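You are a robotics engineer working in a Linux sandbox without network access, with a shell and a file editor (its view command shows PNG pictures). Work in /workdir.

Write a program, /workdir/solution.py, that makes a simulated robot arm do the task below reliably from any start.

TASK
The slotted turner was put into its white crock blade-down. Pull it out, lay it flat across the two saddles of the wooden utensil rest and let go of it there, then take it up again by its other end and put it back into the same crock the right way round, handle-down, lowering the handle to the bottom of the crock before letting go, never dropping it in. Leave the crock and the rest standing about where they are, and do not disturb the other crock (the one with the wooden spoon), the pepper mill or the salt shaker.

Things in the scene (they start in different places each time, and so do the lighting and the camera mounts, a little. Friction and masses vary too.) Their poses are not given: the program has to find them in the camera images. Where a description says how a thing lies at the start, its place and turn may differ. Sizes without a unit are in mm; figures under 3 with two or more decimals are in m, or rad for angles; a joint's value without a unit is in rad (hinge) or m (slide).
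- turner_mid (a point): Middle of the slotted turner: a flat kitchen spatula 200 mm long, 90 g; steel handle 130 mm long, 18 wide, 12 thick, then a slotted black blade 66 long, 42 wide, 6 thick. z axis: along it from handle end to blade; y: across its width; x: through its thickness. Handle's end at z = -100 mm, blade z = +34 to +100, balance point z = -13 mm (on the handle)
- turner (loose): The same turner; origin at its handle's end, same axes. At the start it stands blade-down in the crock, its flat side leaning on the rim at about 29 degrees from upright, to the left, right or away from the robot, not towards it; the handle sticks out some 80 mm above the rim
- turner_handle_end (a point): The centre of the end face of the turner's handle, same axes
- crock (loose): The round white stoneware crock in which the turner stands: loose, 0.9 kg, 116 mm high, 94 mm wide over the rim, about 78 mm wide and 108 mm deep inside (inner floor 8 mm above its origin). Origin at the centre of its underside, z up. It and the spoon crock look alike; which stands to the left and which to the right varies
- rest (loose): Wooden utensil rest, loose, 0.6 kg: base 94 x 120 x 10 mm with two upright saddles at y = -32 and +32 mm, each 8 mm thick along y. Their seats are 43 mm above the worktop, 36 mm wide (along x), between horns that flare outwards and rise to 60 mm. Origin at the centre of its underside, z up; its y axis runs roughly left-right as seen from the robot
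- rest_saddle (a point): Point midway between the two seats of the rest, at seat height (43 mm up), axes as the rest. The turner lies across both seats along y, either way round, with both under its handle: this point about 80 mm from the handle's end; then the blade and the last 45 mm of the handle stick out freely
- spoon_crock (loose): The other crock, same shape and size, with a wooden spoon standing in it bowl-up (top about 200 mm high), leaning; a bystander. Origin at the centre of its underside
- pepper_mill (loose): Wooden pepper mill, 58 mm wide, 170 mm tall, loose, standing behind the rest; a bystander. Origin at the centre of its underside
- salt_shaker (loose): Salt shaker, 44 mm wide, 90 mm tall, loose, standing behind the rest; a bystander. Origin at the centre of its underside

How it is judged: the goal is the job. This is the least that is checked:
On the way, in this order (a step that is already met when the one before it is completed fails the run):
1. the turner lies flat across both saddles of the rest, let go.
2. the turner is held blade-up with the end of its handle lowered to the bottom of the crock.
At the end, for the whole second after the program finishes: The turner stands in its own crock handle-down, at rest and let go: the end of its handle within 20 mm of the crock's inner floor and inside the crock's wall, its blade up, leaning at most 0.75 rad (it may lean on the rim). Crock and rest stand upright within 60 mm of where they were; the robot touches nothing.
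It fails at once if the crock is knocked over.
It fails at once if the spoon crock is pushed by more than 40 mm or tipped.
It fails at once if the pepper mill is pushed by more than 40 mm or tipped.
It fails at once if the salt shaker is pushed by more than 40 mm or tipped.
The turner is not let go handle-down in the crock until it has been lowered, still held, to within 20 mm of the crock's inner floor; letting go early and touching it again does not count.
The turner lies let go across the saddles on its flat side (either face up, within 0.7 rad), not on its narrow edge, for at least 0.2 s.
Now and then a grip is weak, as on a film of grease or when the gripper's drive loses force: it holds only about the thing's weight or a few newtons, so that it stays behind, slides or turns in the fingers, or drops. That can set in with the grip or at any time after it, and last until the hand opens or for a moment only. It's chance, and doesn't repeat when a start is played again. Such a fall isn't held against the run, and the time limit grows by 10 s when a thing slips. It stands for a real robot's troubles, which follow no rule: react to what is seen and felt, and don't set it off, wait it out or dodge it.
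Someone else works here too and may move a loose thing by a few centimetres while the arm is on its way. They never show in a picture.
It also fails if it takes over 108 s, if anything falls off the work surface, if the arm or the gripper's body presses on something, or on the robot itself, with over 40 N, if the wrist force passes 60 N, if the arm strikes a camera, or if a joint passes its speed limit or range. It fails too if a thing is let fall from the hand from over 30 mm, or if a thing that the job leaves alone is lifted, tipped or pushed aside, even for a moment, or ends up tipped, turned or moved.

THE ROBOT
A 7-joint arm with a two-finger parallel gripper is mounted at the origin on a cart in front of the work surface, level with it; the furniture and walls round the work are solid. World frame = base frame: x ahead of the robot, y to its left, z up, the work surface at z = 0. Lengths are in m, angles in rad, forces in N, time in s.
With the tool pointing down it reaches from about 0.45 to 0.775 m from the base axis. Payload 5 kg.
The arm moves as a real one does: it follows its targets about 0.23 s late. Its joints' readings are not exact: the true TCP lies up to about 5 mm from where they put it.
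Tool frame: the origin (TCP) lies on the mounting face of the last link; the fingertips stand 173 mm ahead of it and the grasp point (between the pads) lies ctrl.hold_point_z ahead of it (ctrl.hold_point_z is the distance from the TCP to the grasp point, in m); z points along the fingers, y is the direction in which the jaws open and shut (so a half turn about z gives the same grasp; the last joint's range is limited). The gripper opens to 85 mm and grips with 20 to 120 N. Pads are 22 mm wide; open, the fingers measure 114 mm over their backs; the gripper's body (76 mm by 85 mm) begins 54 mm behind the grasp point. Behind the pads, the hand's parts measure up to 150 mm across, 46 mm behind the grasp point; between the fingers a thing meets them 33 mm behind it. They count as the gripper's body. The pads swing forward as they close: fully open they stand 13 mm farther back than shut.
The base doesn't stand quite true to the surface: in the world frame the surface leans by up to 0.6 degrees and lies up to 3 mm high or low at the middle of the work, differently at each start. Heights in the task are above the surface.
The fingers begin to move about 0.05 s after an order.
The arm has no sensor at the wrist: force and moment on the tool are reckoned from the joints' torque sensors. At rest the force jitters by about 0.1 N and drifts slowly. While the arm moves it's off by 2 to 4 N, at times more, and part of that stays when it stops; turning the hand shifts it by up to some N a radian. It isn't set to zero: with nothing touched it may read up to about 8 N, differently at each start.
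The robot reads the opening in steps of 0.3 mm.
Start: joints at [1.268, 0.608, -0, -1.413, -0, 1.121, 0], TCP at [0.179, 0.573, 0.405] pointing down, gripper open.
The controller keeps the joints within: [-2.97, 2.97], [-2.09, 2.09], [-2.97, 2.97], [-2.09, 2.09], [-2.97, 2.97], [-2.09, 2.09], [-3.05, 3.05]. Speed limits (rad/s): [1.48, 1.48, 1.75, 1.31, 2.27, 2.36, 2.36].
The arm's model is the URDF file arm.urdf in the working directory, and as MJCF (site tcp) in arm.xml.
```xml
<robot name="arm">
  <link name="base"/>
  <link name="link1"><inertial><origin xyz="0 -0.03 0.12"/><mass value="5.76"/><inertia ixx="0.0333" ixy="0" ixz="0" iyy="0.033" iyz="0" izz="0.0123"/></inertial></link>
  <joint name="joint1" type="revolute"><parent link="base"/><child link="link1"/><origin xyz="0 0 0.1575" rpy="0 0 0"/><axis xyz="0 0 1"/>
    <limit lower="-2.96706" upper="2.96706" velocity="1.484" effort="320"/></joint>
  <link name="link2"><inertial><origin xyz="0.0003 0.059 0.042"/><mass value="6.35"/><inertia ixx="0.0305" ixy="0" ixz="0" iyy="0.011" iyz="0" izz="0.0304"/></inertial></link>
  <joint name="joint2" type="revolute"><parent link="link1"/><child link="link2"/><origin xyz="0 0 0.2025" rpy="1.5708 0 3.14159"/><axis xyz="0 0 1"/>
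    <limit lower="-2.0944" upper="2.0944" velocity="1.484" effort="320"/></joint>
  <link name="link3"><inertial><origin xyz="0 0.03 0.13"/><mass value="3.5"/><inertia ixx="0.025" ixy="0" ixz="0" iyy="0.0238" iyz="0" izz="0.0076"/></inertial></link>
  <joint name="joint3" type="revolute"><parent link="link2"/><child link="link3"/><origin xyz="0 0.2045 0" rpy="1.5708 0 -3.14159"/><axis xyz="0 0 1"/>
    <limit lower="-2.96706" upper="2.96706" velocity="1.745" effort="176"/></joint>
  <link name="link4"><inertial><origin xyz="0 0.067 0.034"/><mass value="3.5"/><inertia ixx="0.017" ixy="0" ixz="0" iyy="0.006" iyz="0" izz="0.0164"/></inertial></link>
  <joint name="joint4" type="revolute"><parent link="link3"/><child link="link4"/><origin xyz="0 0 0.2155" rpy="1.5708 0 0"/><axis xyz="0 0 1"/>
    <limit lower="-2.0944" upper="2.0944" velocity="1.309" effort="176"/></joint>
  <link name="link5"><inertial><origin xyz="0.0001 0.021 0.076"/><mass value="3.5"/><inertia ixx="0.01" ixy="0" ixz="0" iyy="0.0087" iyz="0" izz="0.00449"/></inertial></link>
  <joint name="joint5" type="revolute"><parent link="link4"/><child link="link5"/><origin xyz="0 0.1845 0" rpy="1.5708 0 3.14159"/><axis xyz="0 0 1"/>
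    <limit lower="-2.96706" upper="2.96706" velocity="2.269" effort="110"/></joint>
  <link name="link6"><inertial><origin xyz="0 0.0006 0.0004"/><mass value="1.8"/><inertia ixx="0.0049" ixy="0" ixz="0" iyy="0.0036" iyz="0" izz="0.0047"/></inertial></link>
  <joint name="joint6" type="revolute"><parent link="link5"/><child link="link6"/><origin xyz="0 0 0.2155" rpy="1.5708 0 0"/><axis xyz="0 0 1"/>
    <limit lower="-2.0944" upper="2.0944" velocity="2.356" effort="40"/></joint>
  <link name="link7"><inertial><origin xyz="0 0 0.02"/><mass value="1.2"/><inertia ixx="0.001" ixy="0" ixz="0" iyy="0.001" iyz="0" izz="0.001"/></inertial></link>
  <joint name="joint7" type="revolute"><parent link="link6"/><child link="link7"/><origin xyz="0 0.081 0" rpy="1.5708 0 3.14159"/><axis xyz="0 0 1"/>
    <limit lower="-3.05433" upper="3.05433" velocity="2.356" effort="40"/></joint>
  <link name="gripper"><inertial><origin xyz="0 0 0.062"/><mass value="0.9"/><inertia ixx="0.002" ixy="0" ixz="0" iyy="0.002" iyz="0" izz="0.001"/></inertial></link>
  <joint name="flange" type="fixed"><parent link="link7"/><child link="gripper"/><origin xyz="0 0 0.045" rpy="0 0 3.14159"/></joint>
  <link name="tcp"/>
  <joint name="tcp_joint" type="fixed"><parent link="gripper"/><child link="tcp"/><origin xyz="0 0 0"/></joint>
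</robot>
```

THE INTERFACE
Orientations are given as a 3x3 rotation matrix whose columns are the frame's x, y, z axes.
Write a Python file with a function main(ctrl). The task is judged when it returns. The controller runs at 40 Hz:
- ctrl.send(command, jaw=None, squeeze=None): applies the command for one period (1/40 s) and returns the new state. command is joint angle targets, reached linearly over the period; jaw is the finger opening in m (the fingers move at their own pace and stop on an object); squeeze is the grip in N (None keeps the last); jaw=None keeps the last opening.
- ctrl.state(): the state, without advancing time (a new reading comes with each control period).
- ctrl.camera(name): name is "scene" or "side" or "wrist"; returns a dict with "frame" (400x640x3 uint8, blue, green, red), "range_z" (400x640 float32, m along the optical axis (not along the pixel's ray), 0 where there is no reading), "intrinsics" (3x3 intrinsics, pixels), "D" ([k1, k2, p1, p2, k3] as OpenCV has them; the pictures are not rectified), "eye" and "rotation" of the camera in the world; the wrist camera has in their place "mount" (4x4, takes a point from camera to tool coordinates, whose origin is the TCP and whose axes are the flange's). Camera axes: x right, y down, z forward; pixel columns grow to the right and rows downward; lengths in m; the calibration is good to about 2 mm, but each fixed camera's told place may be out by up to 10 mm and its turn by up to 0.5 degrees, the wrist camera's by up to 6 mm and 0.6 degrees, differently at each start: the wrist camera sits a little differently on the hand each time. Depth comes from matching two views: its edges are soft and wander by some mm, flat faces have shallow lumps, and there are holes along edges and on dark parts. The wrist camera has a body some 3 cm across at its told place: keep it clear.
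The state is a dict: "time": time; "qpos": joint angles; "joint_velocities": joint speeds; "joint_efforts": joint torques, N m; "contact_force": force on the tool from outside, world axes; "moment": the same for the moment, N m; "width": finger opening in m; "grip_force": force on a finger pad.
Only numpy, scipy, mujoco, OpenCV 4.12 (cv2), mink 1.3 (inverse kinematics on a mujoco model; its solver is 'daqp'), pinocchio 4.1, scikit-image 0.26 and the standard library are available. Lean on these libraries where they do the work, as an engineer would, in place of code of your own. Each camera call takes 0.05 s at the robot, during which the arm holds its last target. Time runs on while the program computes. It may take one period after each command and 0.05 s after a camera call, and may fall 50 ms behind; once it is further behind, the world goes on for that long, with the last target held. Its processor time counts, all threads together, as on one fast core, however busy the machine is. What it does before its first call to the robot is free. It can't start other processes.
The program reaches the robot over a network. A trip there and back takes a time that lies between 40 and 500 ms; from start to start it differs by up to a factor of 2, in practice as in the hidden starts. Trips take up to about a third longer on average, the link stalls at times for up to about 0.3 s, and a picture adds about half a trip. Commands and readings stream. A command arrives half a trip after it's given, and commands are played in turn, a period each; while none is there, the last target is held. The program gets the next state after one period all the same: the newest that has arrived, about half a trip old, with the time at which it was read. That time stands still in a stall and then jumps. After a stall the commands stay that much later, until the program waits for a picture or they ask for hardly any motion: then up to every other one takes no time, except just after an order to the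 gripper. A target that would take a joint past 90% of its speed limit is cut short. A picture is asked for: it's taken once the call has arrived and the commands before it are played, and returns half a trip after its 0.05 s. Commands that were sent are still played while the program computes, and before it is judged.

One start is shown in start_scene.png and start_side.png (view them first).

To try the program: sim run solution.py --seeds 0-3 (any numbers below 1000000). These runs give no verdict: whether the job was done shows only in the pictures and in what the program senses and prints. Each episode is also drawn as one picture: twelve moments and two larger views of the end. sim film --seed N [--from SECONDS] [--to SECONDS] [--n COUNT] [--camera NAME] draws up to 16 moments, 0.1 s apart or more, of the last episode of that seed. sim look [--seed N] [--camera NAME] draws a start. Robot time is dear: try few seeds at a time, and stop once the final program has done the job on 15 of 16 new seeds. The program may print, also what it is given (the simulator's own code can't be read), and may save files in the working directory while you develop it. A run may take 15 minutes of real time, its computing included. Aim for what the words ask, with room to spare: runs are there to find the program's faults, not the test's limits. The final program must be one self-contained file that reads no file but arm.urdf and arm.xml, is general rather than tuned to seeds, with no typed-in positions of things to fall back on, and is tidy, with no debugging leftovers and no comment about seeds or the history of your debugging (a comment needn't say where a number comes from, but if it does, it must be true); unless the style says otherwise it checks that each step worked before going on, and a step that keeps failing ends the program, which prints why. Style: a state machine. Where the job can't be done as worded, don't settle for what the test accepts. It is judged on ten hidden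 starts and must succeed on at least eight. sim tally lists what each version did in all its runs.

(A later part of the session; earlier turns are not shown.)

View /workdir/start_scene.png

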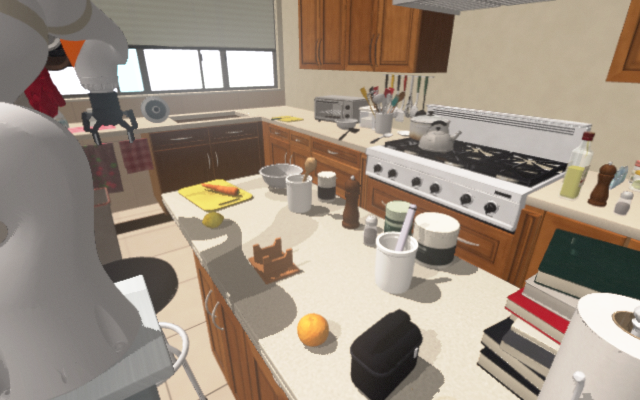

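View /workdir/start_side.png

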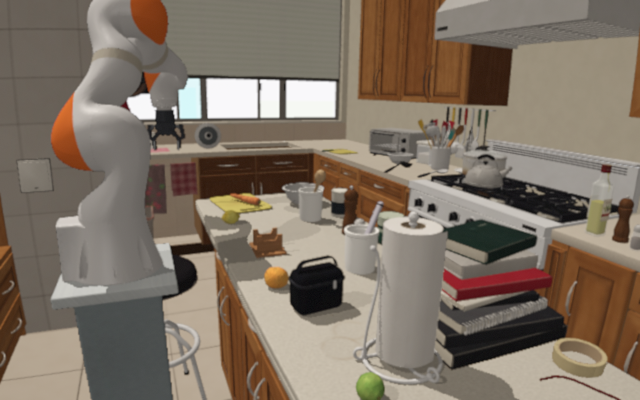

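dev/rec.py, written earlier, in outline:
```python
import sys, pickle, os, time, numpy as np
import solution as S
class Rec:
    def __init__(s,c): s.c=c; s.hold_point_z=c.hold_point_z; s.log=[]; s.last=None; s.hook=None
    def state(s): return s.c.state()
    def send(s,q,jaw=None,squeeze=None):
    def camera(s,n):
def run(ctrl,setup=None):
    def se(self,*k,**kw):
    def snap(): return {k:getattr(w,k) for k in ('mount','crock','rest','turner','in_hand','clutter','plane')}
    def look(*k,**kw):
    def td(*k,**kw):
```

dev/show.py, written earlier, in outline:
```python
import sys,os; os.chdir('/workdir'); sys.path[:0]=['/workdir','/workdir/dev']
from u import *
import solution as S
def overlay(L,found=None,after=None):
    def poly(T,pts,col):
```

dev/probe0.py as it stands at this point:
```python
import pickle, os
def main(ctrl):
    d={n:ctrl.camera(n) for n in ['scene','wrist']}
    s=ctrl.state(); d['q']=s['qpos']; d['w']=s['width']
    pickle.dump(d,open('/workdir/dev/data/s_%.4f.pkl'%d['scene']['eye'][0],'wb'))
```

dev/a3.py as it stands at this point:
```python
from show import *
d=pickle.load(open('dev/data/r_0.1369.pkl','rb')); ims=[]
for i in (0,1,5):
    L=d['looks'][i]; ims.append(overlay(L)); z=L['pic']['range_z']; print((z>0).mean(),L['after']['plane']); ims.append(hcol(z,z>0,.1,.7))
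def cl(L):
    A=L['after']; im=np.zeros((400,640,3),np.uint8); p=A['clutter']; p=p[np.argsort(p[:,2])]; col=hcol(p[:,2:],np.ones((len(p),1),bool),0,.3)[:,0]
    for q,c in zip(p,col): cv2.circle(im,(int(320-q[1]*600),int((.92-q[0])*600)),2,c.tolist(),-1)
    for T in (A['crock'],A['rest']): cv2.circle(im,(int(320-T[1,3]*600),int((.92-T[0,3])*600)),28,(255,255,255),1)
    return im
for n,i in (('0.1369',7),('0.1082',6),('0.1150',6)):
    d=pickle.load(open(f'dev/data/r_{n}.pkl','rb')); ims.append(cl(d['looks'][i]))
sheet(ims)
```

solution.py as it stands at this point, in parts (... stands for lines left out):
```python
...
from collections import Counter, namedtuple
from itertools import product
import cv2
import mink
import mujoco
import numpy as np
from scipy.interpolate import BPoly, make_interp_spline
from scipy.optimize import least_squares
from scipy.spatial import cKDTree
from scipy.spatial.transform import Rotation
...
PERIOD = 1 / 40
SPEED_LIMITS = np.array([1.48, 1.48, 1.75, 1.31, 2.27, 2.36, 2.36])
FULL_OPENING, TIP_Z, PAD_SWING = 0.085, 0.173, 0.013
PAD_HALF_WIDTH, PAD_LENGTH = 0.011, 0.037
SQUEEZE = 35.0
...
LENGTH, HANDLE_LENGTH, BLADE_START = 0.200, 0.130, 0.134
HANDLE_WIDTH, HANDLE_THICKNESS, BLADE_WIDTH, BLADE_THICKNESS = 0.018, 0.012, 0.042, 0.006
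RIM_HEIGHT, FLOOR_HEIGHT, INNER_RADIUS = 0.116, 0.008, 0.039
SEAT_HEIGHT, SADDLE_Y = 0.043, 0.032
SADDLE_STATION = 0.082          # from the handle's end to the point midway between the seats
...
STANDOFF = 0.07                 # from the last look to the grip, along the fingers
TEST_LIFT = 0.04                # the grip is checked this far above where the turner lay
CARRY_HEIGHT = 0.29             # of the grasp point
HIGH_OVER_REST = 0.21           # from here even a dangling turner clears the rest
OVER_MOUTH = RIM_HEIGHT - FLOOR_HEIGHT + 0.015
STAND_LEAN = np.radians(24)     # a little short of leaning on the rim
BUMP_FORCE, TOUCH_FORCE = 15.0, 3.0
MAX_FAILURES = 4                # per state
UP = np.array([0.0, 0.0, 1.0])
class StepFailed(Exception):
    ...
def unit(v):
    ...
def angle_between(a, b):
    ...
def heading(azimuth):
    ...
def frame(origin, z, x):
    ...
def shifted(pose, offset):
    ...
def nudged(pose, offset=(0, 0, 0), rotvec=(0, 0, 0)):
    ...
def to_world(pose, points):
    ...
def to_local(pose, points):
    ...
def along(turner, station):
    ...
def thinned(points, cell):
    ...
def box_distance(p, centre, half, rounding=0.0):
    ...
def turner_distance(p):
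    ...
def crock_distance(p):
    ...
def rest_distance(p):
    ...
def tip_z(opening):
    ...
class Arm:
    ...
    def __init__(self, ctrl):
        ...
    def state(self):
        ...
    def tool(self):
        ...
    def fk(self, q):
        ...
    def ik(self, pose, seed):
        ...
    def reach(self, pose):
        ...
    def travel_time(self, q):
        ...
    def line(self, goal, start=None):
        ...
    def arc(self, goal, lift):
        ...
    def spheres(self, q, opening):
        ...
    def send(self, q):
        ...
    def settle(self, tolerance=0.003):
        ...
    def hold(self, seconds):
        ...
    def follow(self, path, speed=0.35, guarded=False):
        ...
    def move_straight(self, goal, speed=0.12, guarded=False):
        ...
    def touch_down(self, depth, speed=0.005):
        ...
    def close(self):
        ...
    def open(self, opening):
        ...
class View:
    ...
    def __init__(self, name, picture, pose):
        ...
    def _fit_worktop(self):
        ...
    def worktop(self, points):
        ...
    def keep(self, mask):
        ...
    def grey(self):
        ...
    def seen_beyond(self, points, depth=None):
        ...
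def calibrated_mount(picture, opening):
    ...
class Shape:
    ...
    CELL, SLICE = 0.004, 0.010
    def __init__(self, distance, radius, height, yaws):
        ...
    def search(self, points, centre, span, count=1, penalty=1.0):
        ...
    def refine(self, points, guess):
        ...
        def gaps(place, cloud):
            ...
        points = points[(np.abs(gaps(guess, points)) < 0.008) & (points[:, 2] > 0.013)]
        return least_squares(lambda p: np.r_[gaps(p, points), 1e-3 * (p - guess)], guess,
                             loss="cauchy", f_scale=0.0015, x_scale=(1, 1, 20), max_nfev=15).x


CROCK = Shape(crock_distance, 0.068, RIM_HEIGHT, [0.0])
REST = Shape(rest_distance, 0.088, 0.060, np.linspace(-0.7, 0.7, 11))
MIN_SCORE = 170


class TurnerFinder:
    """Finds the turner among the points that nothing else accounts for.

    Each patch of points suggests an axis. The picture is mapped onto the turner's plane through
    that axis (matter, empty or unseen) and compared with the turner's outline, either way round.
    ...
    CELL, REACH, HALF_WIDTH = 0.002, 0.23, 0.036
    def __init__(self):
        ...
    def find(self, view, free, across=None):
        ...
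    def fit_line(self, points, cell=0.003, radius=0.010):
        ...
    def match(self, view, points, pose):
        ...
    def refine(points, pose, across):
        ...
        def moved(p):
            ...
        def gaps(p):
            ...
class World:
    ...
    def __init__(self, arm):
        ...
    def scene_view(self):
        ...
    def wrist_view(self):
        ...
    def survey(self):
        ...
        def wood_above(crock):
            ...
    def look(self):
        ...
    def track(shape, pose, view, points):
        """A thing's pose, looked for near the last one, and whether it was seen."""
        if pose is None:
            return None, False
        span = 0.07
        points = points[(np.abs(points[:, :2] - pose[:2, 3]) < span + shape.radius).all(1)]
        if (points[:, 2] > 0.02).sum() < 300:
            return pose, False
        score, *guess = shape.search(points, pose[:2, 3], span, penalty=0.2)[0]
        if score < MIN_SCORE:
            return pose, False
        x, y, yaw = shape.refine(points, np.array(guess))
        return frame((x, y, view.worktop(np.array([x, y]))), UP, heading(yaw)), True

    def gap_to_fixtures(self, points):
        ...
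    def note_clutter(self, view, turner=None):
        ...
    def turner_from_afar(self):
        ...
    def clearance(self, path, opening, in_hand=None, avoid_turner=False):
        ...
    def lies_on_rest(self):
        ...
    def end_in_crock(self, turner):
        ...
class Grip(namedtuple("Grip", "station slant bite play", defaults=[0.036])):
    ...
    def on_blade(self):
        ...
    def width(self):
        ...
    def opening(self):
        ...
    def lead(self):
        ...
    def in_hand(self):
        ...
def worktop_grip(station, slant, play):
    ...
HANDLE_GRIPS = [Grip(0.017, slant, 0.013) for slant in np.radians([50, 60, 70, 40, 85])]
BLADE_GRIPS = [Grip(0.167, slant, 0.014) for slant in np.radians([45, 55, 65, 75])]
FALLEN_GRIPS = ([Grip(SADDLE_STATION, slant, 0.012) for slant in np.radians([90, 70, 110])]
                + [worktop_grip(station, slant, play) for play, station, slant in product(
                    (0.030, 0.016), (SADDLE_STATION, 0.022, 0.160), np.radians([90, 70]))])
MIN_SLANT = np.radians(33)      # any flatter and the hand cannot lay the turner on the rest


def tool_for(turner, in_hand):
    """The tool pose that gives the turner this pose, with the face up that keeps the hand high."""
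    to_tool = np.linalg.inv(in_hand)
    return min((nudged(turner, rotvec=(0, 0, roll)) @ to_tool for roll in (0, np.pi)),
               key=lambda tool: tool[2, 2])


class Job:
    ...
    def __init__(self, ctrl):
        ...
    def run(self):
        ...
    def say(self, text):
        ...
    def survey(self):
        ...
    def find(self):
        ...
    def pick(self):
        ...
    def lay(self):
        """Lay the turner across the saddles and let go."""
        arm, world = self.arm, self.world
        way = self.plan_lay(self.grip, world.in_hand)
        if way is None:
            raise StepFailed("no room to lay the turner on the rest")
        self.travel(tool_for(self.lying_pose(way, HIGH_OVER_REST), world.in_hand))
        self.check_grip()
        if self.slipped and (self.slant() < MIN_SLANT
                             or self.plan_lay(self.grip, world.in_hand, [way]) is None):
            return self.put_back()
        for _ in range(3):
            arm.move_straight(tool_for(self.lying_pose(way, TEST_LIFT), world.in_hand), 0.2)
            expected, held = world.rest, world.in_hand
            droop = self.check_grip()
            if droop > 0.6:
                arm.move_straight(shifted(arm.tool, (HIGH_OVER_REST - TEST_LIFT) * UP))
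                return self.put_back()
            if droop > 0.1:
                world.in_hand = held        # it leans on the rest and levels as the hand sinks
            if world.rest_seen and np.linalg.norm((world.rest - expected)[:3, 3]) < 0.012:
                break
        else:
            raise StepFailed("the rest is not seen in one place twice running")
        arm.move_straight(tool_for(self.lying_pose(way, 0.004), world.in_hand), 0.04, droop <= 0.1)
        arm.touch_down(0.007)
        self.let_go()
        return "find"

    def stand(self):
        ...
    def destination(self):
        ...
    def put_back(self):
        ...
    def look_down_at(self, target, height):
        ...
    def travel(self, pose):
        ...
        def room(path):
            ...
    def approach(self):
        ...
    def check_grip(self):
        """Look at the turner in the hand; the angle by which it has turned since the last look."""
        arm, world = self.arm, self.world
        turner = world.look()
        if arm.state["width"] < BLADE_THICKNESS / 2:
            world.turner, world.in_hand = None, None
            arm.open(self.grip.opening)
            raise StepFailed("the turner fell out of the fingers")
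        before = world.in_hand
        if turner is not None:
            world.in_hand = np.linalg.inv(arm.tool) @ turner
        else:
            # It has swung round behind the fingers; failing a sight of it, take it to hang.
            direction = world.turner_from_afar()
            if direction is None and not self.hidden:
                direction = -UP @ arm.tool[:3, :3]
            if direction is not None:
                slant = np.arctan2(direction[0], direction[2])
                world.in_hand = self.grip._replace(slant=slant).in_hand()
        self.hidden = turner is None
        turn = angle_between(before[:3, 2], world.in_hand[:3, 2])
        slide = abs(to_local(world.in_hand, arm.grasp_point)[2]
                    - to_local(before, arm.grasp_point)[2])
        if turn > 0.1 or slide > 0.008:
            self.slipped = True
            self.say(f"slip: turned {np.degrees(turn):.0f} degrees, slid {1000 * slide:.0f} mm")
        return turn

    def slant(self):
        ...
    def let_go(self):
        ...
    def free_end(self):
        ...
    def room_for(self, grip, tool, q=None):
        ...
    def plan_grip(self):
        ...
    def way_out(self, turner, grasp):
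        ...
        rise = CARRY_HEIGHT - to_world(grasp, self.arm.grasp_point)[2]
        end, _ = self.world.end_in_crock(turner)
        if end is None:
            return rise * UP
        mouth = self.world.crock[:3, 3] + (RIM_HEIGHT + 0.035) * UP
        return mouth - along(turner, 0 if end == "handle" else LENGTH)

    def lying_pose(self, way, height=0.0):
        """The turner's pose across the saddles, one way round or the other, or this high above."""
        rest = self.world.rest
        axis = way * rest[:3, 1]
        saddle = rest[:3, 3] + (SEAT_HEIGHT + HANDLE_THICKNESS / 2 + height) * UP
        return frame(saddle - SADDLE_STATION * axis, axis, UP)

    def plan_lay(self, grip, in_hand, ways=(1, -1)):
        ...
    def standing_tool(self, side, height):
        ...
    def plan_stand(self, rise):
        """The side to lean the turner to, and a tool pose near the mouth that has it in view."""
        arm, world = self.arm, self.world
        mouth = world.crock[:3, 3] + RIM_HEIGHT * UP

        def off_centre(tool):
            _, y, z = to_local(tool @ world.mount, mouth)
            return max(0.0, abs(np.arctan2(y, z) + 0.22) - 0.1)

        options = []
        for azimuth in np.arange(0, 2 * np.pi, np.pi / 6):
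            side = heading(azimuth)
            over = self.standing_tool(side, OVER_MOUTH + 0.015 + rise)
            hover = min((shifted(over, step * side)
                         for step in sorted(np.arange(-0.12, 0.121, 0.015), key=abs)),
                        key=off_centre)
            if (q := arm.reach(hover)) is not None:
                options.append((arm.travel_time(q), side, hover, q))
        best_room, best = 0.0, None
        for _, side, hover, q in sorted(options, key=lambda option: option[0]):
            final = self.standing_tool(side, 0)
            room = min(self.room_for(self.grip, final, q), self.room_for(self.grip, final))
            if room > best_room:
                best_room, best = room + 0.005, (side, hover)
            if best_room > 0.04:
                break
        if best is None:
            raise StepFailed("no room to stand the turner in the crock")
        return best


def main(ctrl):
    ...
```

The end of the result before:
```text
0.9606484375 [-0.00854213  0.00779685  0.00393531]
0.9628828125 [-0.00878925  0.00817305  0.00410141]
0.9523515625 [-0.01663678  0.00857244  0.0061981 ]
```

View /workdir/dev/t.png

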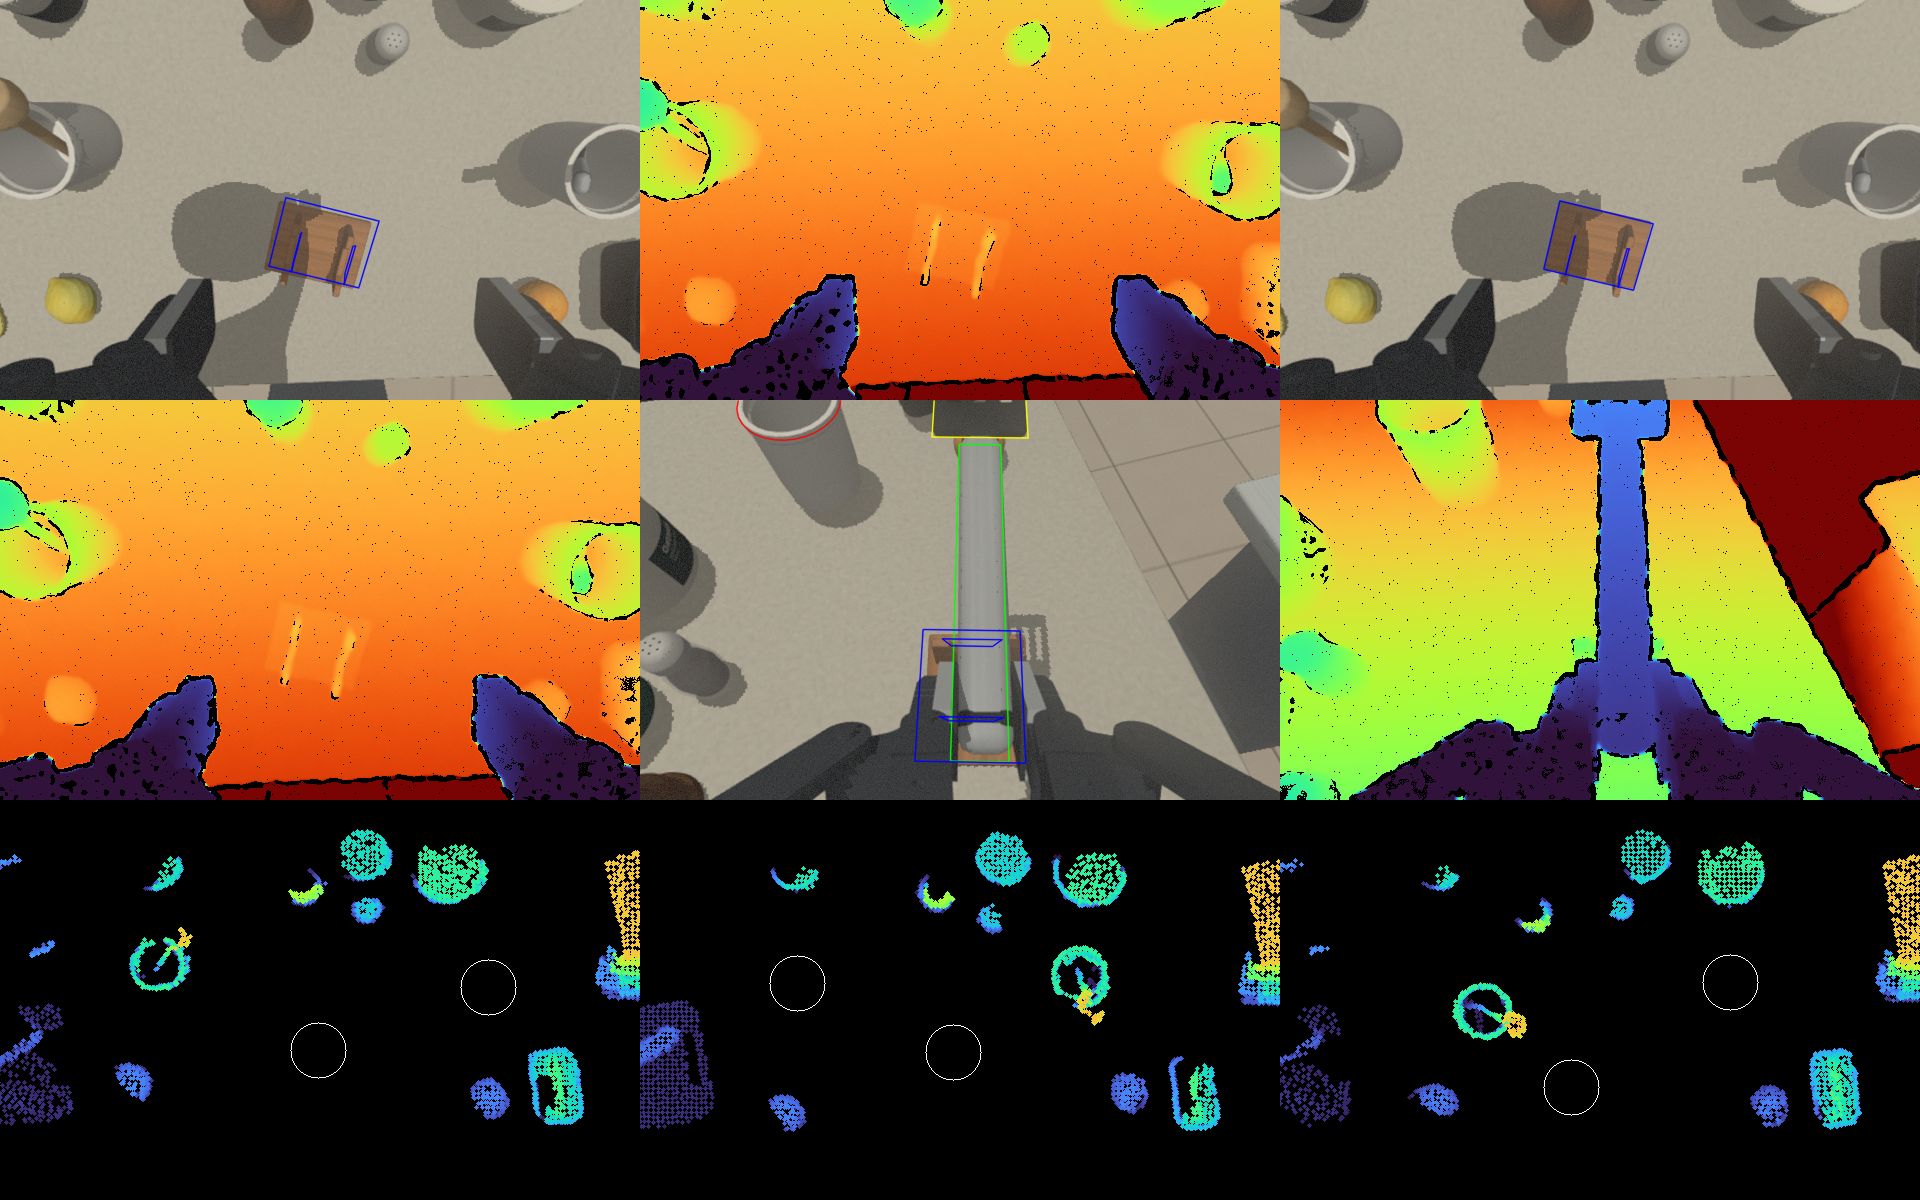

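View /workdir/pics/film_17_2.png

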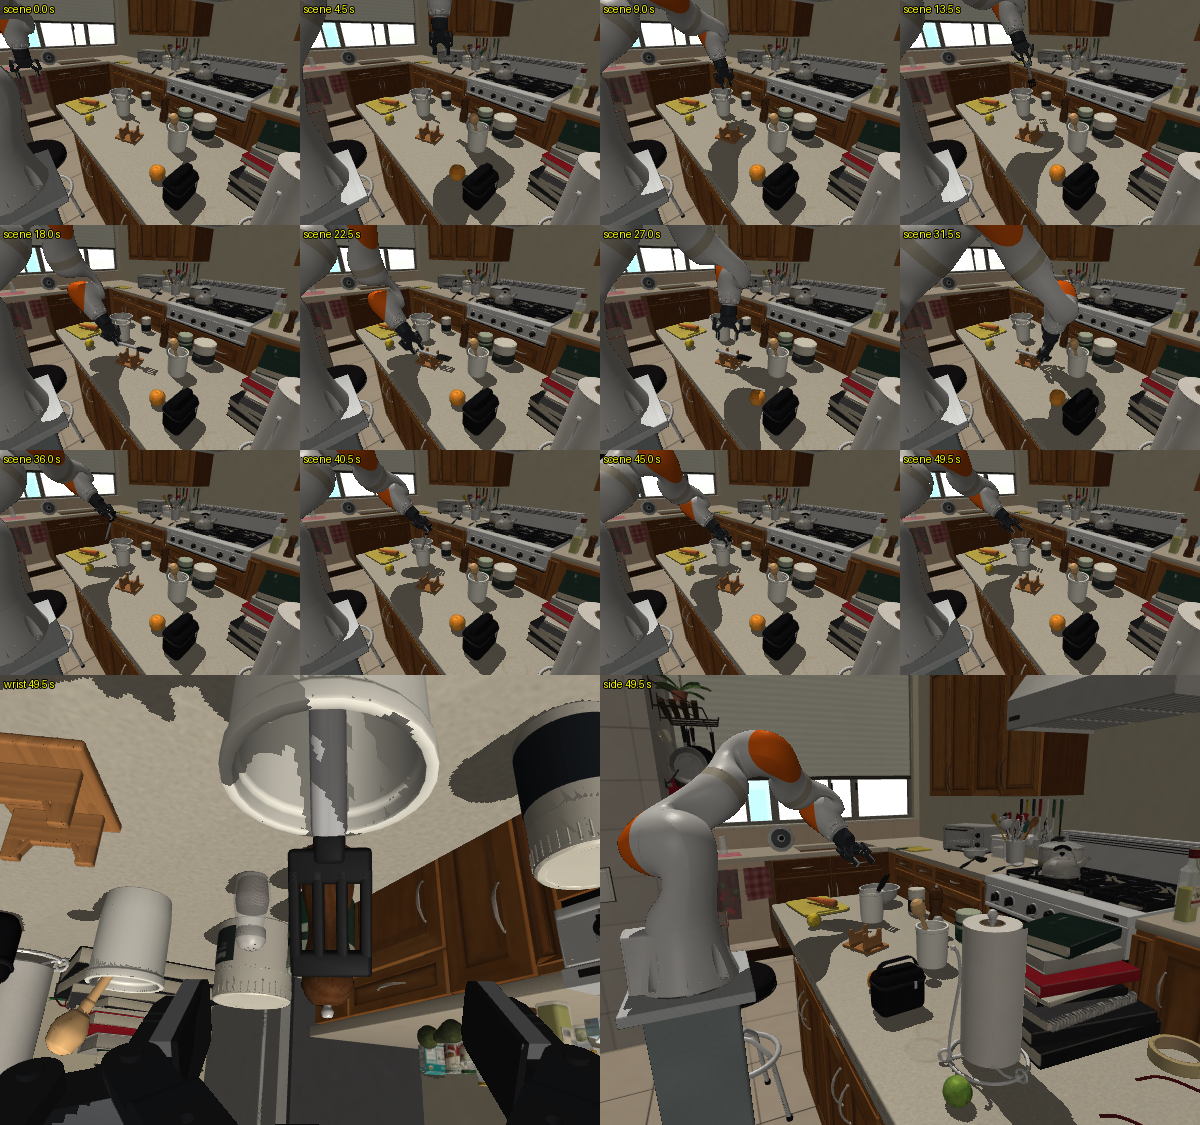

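```bash
cd /workdir; cat > dev/ed.py <<'E'
s=open('/workdir/solution.py').read()
def rep(a,b):
    global s
    assert s.count(a)==1,(s.count(a),a); s=s.replace(a,b)
def between(a,b,new):
    global s
    i=s.index(a); j=s.index(b,i); s=s[:i]+new+s[j:]
def save(): open('/workdir/solution.py','w').write(s)
E
python - <<'E'
import sys; sys.path.insert(0,'dev')
from ed import *
rep("MIN_SCORE = 170\n","PLACING_SCORE, CONFIRMING_SCORE = 170, 90       # to place a thing anew; to see it is still there\n")
rep(".sum() < 300:",".sum() < 80:")
rep('''        if score < MIN_SCORE:
            return pose, False
''','''        if score < PLACING_SCORE:
            unmoved = np.linalg.norm(guess[:2] - pose[:2, 3]) < 0.01
            return pose, bool(unmoved and score > CONFIRMING_SCORE)
''')
rep('''            world.in_hand = np.linalg.inv(arm.tool) @ turner
''','''            world.in_hand = squared_up(np.linalg.inv(arm.tool) @ turner)
''')
rep('''def tool_for(turner, in_hand):''','''def squared_up(in_hand):
    """The turner's pose in the hand, brought into the plane midway between the pads."""
    axis = unit(in_hand[:3, 2] * (1, 0, 1))
    return frame(in_hand[:3, 3] * (1, 0, 1), axis, np.cross((0, 1, 0), axis))


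def tool_for(turner, in_hand):''')
rep('''        self.travel(tool_for(self.lying_pose(way, HIGH_OVER_REST), world.in_hand))
''','''        high = tool_for(self.lying_pose(way, HIGH_OVER_REST), world.in_hand)
        self.travel(self.in_view(high, along(self.lying_pose(way), SADDLE_STATION), world.rest[:3, 1]))
''')
between("        mouth = world.crock[:3, 3] + RIM_HEIGHT * UP\n\n        def off_centre","            if (q := arm.reach(hover))",'''        options = []
        for azimuth in np.arange(0, 2 * np.pi, np.pi / 6):
            side = heading(azimuth)
            hover = self.in_view(self.standing_tool(side, OVER_MOUTH + 0.015 + rise),
                                 world.crock[:3, 3] + RIM_HEIGHT * UP, side)
''')
rep('''    def lying_pose(self''','''    def in_view(self, tool, target, direction):
        """The tool pose shifted just enough that the camera sees the target above the fingers."""
        def off_centre(pose):
            _, y, z = to_local(pose @ self.world.mount, target)
            return max(0.0, abs(np.arctan2(y, z) + 0.22) - 0.1)

        steps = sorted(np.linspace(-0.12, 0.12, 17), key=abs)
        return min((shifted(tool, step * direction) for step in steps), key=off_centre)

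    def lying_pose(self''')
save()
E
cat > dev/inj.py <<'E'
import sys; sys.path.insert(0,'/workdir/dev')
import rec, numpy as np
def make(state,nth_check,delay,extra,dur):
    """after entering `state` and its nth check_grip, wait `delay` sends, then loosen the jaws"""
    def setup(job,r):
        st=dict(armed=False,n=0,k=0,done=False,inside=False,w=None)
        of=getattr(job,state); oc=job.check_grip
        def f():
            if not st['done'] and not st['inside']:
                st['inside']=True; st['armed']=nth_check==0
            return of()
        setattr(job,state,f)
        def cg():
            t=oc()
            if st['inside']:
                st['n']+=1
                if st['n']==nth_check: st['armed']=True
            return t
        job.check_grip=cg
        def hook(q,jaw,sq):
            if st['armed'] and not st['done']:
                st['k']+=1
                if st['k']>delay:
                    if st['k']==delay+1: print('   INJECT at',r.state()['time'])
                    if jaw>0 or st['k']>delay+dur: st['done']=True
                    else: return job.grip.width+extra,20
            return jaw,sq
        r.hook=hook
    return lambda ctrl: rec.run(ctrl,setup)
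E
mk(){ echo "import sys; sys.path.insert(0,'/workdir/dev')
import inj
_m=inj.make($2)
def main(ctrl): _m(ctrl)" > dev/$1.py; }
mk iA "'lay',0,50,0.004,16"; mk iB "'stand',0,25,0.004,16"; mk iD "'lay',0,10,0.0,9999"
sim run dev/iA.py --seeds 4; sim run dev/iB.py --seeds 5;  sim run dev/iD.py --seeds 6
```

```text
seed 4: stopped at 32.51 s: the force at the wrist passed 60 N (32.51 s, 1.67 s of it while the program computed)
  peaks (forces smoothed over 0.04 s; joint_speed as a share of its limit): {'wrist_N': 61.13, 'joint_speed': 0.68}
  printed:
       0.0 s  survey
       look 0 t=4.3 ['R346'] C None R [493.8  -4.    0.8] 15.3 None w=85.1 g=0
       look 1 t=6.5 ['C428', 'R229'] C [644.6 208.5  -0.6] R [496.5  -5.   -0.4] 15.1 free o=[656.7 136.1 184.8] ax=[-0.08, 0.49, -0.87] roll=0.00 w=85.1 g=0
       6.7 s  pick
       look 2 t=9.1 ['C504', 'R414'] C [641.1 208.2  -0.7] R [493.8  -6.9   1.4] 14.3 free o=[656.3 134.6 185. ] ax=[-0.11, 0.48, -0.87] roll=-0.03 w=53.9 g=0
       look 3 t=13.2 ['C341', 'R414'] C [641.4 207.9  -0.4] R [493.6  -7.1   1.7] 15.0 held a=50.2 yawy=1.1 gp=[-4.3 -0.5 14.6] w=17.3 g=37
      13.9 s  lay
       INJECT at 15.1167
       look 4 t=16.4 ['C368', 'R298'] C [643.7 209.9   3.2] R [494.9  -4.8   1.5] 14.4 None w=0.0 g=0
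      17.2 s  lay failed: the turner fell out of the fingers
      17.2 s  find
       look 5 t=17.7 ['C366', 'R312'] C [644.1 209.9   3.1] R [493.8  -8.6   1.4] 7.4 free o=[ 568.  -216.7    8.9] ax=[-0.35, 0.91, 0.23] roll=-0.26 w=53.9 g=0
      17.9 s  pick
       look 6 t=19.7 ['R48'] C [644.1 209.9   3.1] R [493.8  -8.6   1.4] 7.4 free o=[ 567.2 -216.1    7.1] ax=[-0.35, 0.9, 0.24] roll=-0.23 w=53.9 g=0
       look 7 t=23.7 ['R82'] C [644.1 209.9   3.1] R [493.8  -8.6   1.4] 7.4 held a=90.1 yawy=0.7 gp=[-5.8 -1.7 82.1] w=17.1 g=38
      24.9 s  lay
       look 8 t=27.1 ['R84'] C [644.1 209.9   3.1] R [493.8  -8.6   1.4] 7.4 held a=90.2 yawy=0.7 gp=[-5.9 -1.8 81.7] w=17.1 g=38
       look 9 t=29.2 ['R157'] C [644.1 209.9   3.1] R [493.8  -8.6   1.4] 7.4 held a=90.3 yawy=1.0 gp=[-5.8 -2.  81.6] w=17.1 g=38
    /workdir/dev/data/r_0.1290.pkl Grip(station=0.082, slant=np.float64(1.5707963267948966), bite=0.012, play=0.036)
seed 4 drawn, picture: /workdir/pics/film_18_4.png
1 run
seed 5: ran (47.06 s, 3.05 s of it while the program computed)
  peaks (forces smoothed over 0.04 s; joint_speed as a share of its limit): {'wrist_N': 17.81, 'joint_speed': 0.71}
  printed:
       0.0 s  survey
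       look 0 t=4.0 ['R343'] C None R [464.7  64.2  -2.1] -1.8 None w=85.1 g=0
       look 1 t=6.3 ['C460'] C [ 576.4 -282.9   -5.2] R [464.7  64.2  -2.1] -1.8 free o=[ 627.6 -333.6  180.7] ax=[-0.35, 0.35, -0.87] roll=0.01 w=85.1 g=0
       6.5 s  pick
       look 2 t=10.1 ['C478'] C [ 566.5 -278.    -4.9] R [464.7  64.2  -2.1] -1.8 free o=[ 625.5 -334.8  179.9] ax=[-0.35, 0.35, -0.87] roll=0.01 w=53.9 g=0
       look 3 t=14.0 ['C329'] C [ 572.1 -281.8   -4.9] R [464.7  64.2  -2.1] -1.8 held a=50.0 yawy=0.6 gp=[-4.  -1.7 14.1] w=17.3 g=38
      14.6 s  lay
       look 4 t=16.6 ['R137'] C [ 572.1 -281.8   -4.9] R [464.7  64.2  -2.1] -1.8 held a=50.0 yawy=1.1 gp=[ 4.3  0.6 15.6] w=17.3 g=38
       look 5 t=18.8 ['R216'] C [ 572.1 -281.8   -4.9] R [463.9  61.9  -1.6] -2.5 held a=49.9 yawy=0.5 gp=[ 3.9  1.6 14.8] w=17.3 g=38
       touch True after 4.1 mm [ 0.   0.   0.1  0.1  0.1  0.2  0.4  0.5  0.3  0.5  0.9  0.8  0.9  1.2  2.9  4.3  6.2 17.9 17.   3.6]
      23.3 s  find
       look 6 t=24.4 ['R277'] C [ 572.1 -281.8   -4.9] R [464.3  61.6  -1.1] -2.6 free o=[462.7 -18.7  46.7] ax=[0.03, 1.0, 0.01] roll=-0.00 w=53.9 g=0
      24.5 s  pick
       look 7 t=30.1 ['R257'] C [ 572.1 -281.8   -4.9] R [461.8  62.7  -3.1] -2.7 free o=[461.2 -14.6  45.2] ax=[0.03, 1.0, 0.01] roll=0.00 w=78.0 g=0
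       look 8 t=34.1 ['R282'] C [ 572.1 -281.8   -4.9] R [462.   62.4  -2.8] -2.5 held a=64.8 yawy=-0.3 gp=[ -2.5  -0.3 169.9] w=40.9 g=39
      35.2 s  stand
       INJECT at 35.8583
       look 9 t=38.1 ['C544'] C [ 565.4 -286.1   -4.4] R [462.   62.4  -2.8] -2.5 None w=0.0 g=0
      39.0 s  stand failed: the turner fell out of the fingers
      39.0 s  find
       look 10 t=39.5 ['C551'] C [ 571.6 -285.3   -4.5] R [462.   62.4  -2.8] -2.5 free o=[ 629.4 -487.1  113.6] ax=[0.99, -0.1, 0.0] roll=0.98 w=78.0 g=0
      39.8 s  pick
      39.8 s  pick failed: no room to grip the turner
      39.8 s  find
       look 11 t=40.3 ['C551'] C [ 565.3 -285.5   -4.4] R [462.   62.4  -2.8] -2.5 free o=[ 631.3 -487.8  112. ] ax=[1.0, -0.08, 0.01] roll=0.91 w=78.0 g=0
      40.6 s  pick
       look 12 t=43.9 [] C [ 565.3 -285.5   -4.4] R [462.   62.4  -2.8] -2.5 free o=[ 659.9 -507.5  173.2] ax=[0.98, 0.2, -0.01] roll=1.00 w=33.9 g=0
      44.2 s  pick failed: no room to grip the turner
      44.2 s  find
       look 13 t=44.6 [] C [ 565.3 -285.5   -4.4] R [462.   62.4  -2.8] -2.5 free o=[ 614.5 -484.5  110.4] ax=[1.0, -0.08, -0.04] roll=0.97 w=33.9 g=0
      44.9 s  pick
      44.9 s  pick failed: no room to grip the turner
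      44.9 s  find
       look 14 t=45.4 [] C [ 565.3 -285.5   -4.4] R [462.   62.4  -2.8] -2.5 free o=[ 682.  -503.5  140.1] ax=[1.0, -0.04, -0.0] roll=0.98 w=33.9 g=0
      45.6 s  pick
      45.6 s  pick failed: no room to grip the turner
      45.6 s  giving up: pick keeps failing
    /workdir/dev/data/r_0.1239.pkl Grip(station=0.167, slant=np.float64(1.1344640137963142), bite=0.014, play=0.036)
seed 5 drawn, picture: /workdir/pics/film_19_5.png
1 run
seed 6: ran (79.19 s, 3.62 s of it while the program computed)
  peaks (forces smoothed over 0.04 s; joint_speed as a share of its limit): {'wrist_N': 55.63, 'joint_speed': 0.71}
  printed:
       0.0 s  survey
       look 0 t=4.0 ['R365'] C None R [527.7 -18.   -0.2] -23.8 free o=[ 629.3 -258.9  -85.8] ax=[-0.01, -0.03, 1.0] roll=-0.01 w=85.1 g=0
       look 1 t=6.2 ['C472', 'R204'] C [591.  263.7   0.2] R [530.3 -18.2  -1.9] -25.2 free o=[659.3 234.8 186.7] ax=[-0.47, 0.18, -0.87] roll=0.01 w=85.1 g=0
       6.3 s  pick
       look 2 t=9.4 ['C494'] C [588.2 259.5   0.3] R [530.3 -18.2  -1.9] -25.2 free o=[659.1 235.  184.5] ax=[-0.47, 0.17, -0.87] roll=-0.01 w=53.9 g=0
       look 3 t=13.1 ['C327'] C [588.4 259.4   0.4] R [530.3 -18.2  -1.9] -25.2 held a=50.2 yawy=0.3 gp=[-4.1 -1.9 15.5] w=17.3 g=38
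      13.7 s  lay
       INJECT at 13.975
       look 4 t=16.5 ['R387'] C [588.4 259.4   0.4] R [528.2 -20.6   1.2] -25.1 None w=17.9 g=0
      17.0 s  slip: turned 90 degrees, slid 2 mm
      17.0 s  the turner hangs too steeply to be laid: into the crock, for a new grip
      17.0 s  stand
       look 5 t=19.2 ['C607'] C [592.8 258.4   1.3] R [528.2 -20.6   1.2] -25.1 None w=17.9 g=0
       look 6 t=21.8 ['C241'] C [592.  259.5   1.1] R [528.2 -20.6   1.2] -25.1 None w=17.9 g=0
       look 7 t=24.6 ['C183'] C [590.9 261.5   0.8] R [528.2 -20.6   1.2] -25.1 None w=17.9 g=0
       touch False after 40.0 mm [ 0.  -0.3 -0.4 -0.4 -0.3 -0.2 -0.2  0.1  0.3  0.6  0.2  0.5  0.5  0.7  1.2  1.   1.   0.9  0.8  0.5  0.4  0.6  1.   0.7  0.8 -0.2  0.2 -0.6 -0.4 -0.4 -0.7 -0.4 -0.5
     -0.4  0.  -0.3 -0.6 -0.5  0.3  0.6  1.   0.7  1.   0.7  0.4  0.7  0.6  0.5]
       look 8 t=31.2 ['C98'] C [590.9 261.5   0.8] R [528.2 -20.6   1.2] -25.1 None w=17.9 g=0
      32.8 s  find
       look 9 t=33.8 ['C550'] C [590.9 261.2   1. ] R [528.2 -20.6   1.2] -25.1 free o=[776.9 272.4 -93.5] ax=[0.04, 0.09, 1.0] roll=-0.10 w=53.9 g=0
      34.0 s  pick
      34.0 s  pick failed: no room to grip the turner
      34.0 s  find
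       look 10 t=34.4 ['C559'] C [590.7 261.2   0.9] R [528.2 -20.6   1.2] -25.1 free o=[781.  269.9 -94.1] ax=[0.01, 0.03, 1.0] roll=0.02 w=53.9 g=0
      34.5 s  pick
      34.5 s  pick failed: no room to grip the turner
      34.5 s  find
       look 11 t=35.0 ['C550'] C [591.  261.3   0.9] R [528.2 -20.6   1.2] -25.1 free o=[779.6 277.6 -94. ] ax=[0.02, 0.06, 1.0] roll=-0.07 w=53.9 g=0
      35.1 s  pick
      35.1 s  pick failed: no room to grip the turner
      35.1 s  find
       look 12 t=35.6 ['C560'] C [591.1 261.4   0.8] R [528.2 -20.6   1.2] -25.1 None w=53.9 g=0
       look 13 t=38.2 ['C648', 'R125'] C [591.5 261.5   0.6] R [528.2 -20.6   1.2] -25.1 free o=[510.3  70.6   4.9] ax=[1.0, 0.0, -0.01] roll=-0.04 w=85.1 g=0
      38.4 s  pick
       look 14 t=40.5 ['C64', 'R105'] C [591.5 261.5   0.6] R [528.2 -20.6   1.2] -25.1 free o=[507.3  70.5   6.4] ax=[1.0, 0.0, -0.0] roll=-0.03 w=48.0 g=0
       look 15 t=44.2 ['R54'] C [591.5 261.5   0.6] R [528.2 -20.6   1.2] -25.1 held a=89.9 yawy=1.5 gp=[14.   0.5 80.2] w=17.1 g=35
      45.5 s  lay
       look 16 t=47.8 ['R112'] C [591.5 261.5   0.6] R [528.2 -20.6   1.2] -25.1 held a=90.1 yawy=1.0 gp=[14.1  1.8 79.4] w=17.1 g=35
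       look 17 t=49.9 ['R198'] C [591.5 261.5   0.6] R [526.6 -19.6   0.9] -24.9 held a=90.0 yawy=1.3 gp=[14.   2.3 79.5] w=17.1 g=35
       touch True after 4.0 mm [ 0.   0.7  0.4  0.4  0.6  0.4  0.5  0.4  0.3  0.4  0.2  0.3  0.4  0.7  3.  20.6 38.  55.6 38. ]
      54.4 s  find
       look 18 t=55.4 ['R210'] C [591.5 261.5   0.6] R [526.3 -19.3   1. ] -24.8 free o=[490.5 -93.1  49.8] ax=[0.43, 0.9, 0.0] roll=-0.04 w=48.0 g=0
      55.5 s  pick
       look 19 t=60.0 ['R241'] C [591.5 261.5   0.6] R [526.3 -20.1  -1.4] -24.5 free o=[489.6 -92.8  47.3] ax=[0.44, 0.9, 0.01] roll=-0.02 w=78.0 g=0
       look 20 t=63.9 ['R224'] C [591.5 261.5   0.6] R [525.8 -20.1  -0.8] -24.7 held a=44.8 yawy=-0.6 gp=[ -1.5   0.8 171.4] w=41.2 g=40
      65.0 s  stand
       look 21 t=67.0 ['C421'] C [593.5 259.1   0.8] R [525.8 -20.1  -0.8] -24.7 held a=44.9 yawy=-0.6 gp=[ -1.4   0.8 171.2] w=41.2 g=40
       look 22 t=68.8 ['C208'] C [587.5 257.7   0.3] R [525.8 -20.1  -0.8] -24.7 held a=44.9 yawy=-1.0 gp=[ -1.4   0.2 171.8] w=41.2 g=40
       look 23 t=71.4 ['C602'] C [591.9 257.7   0.7] R [525.8 -20.1  -0.8] -24.7 held a=45.0 yawy=0.9 gp=[ -1.4   1.9 171.4] w=41.2 g=40
       touch True after 6.5 mm [ 0.  -0.1 -0.1  0.1  0.2  0.2  0.2  0.3  0.2  0.3  0.5  0.6  0.5  0.6  0.9  0.6  0.8  0.6  0.6  1.8  4.4  6.7  9.   8.1  3.6]
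       look 24 t=75.2 ['C617'] C [591.8 257.6   0.9] R [525.8 -20.1  -0.8] -24.7 held a=45.2 yawy=-0.4 gp=[ -1.4   1.3 171.3] w=41.2 g=40
      76.4 s  find
       look 25 t=77.5 ['C572'] C [592.7 258.4   1. ] R [525.8 -20.1  -0.8] -24.7 free o=[578.2 235.   13. ] ax=[0.25, 0.45, 0.86] roll=-0.05 w=78.0 g=0
      77.7 s  done: the turner stands handle-down in its crock
    /workdir/dev/data/r_0.1373.pkl Grip(station=0.167, slant=np.float64(0.7853981633974483), bite=0.014, play=0.036)
seed 6 drawn, picture: /workdir/pics/film_20_6.png
1 run
```

```bash
cd /workdir; python - <<'E'
import sys; sys.path.insert(0,'dev')
from show import *
ims=[]
for n,idx in (('0.1290',[4,5,6,7,8,9]),('0.1239',[9,10,12]),('0.1373',[0,4,9,13,14,15])):
    d=pickle.load(open(f'dev/data/r_{n}.pkl','rb'))
    for i in idx:
        im=overlay(d['looks'][i]); cv2.putText(im,f'{n}:{i}',(5,25),0,.9,(255,0,255),2); ims.append(im)
sheet(ims)
E
sim film --seed 5 --from 35.5 --to 38.5 --n 12; sim film --seed 6 --from 14 --to 17 --n 12
```

View /workdir/dev/t.png

```text
picture: /workdir/pics/part_0_5.png
picture: /workdir/pics/part_1_6.png
```

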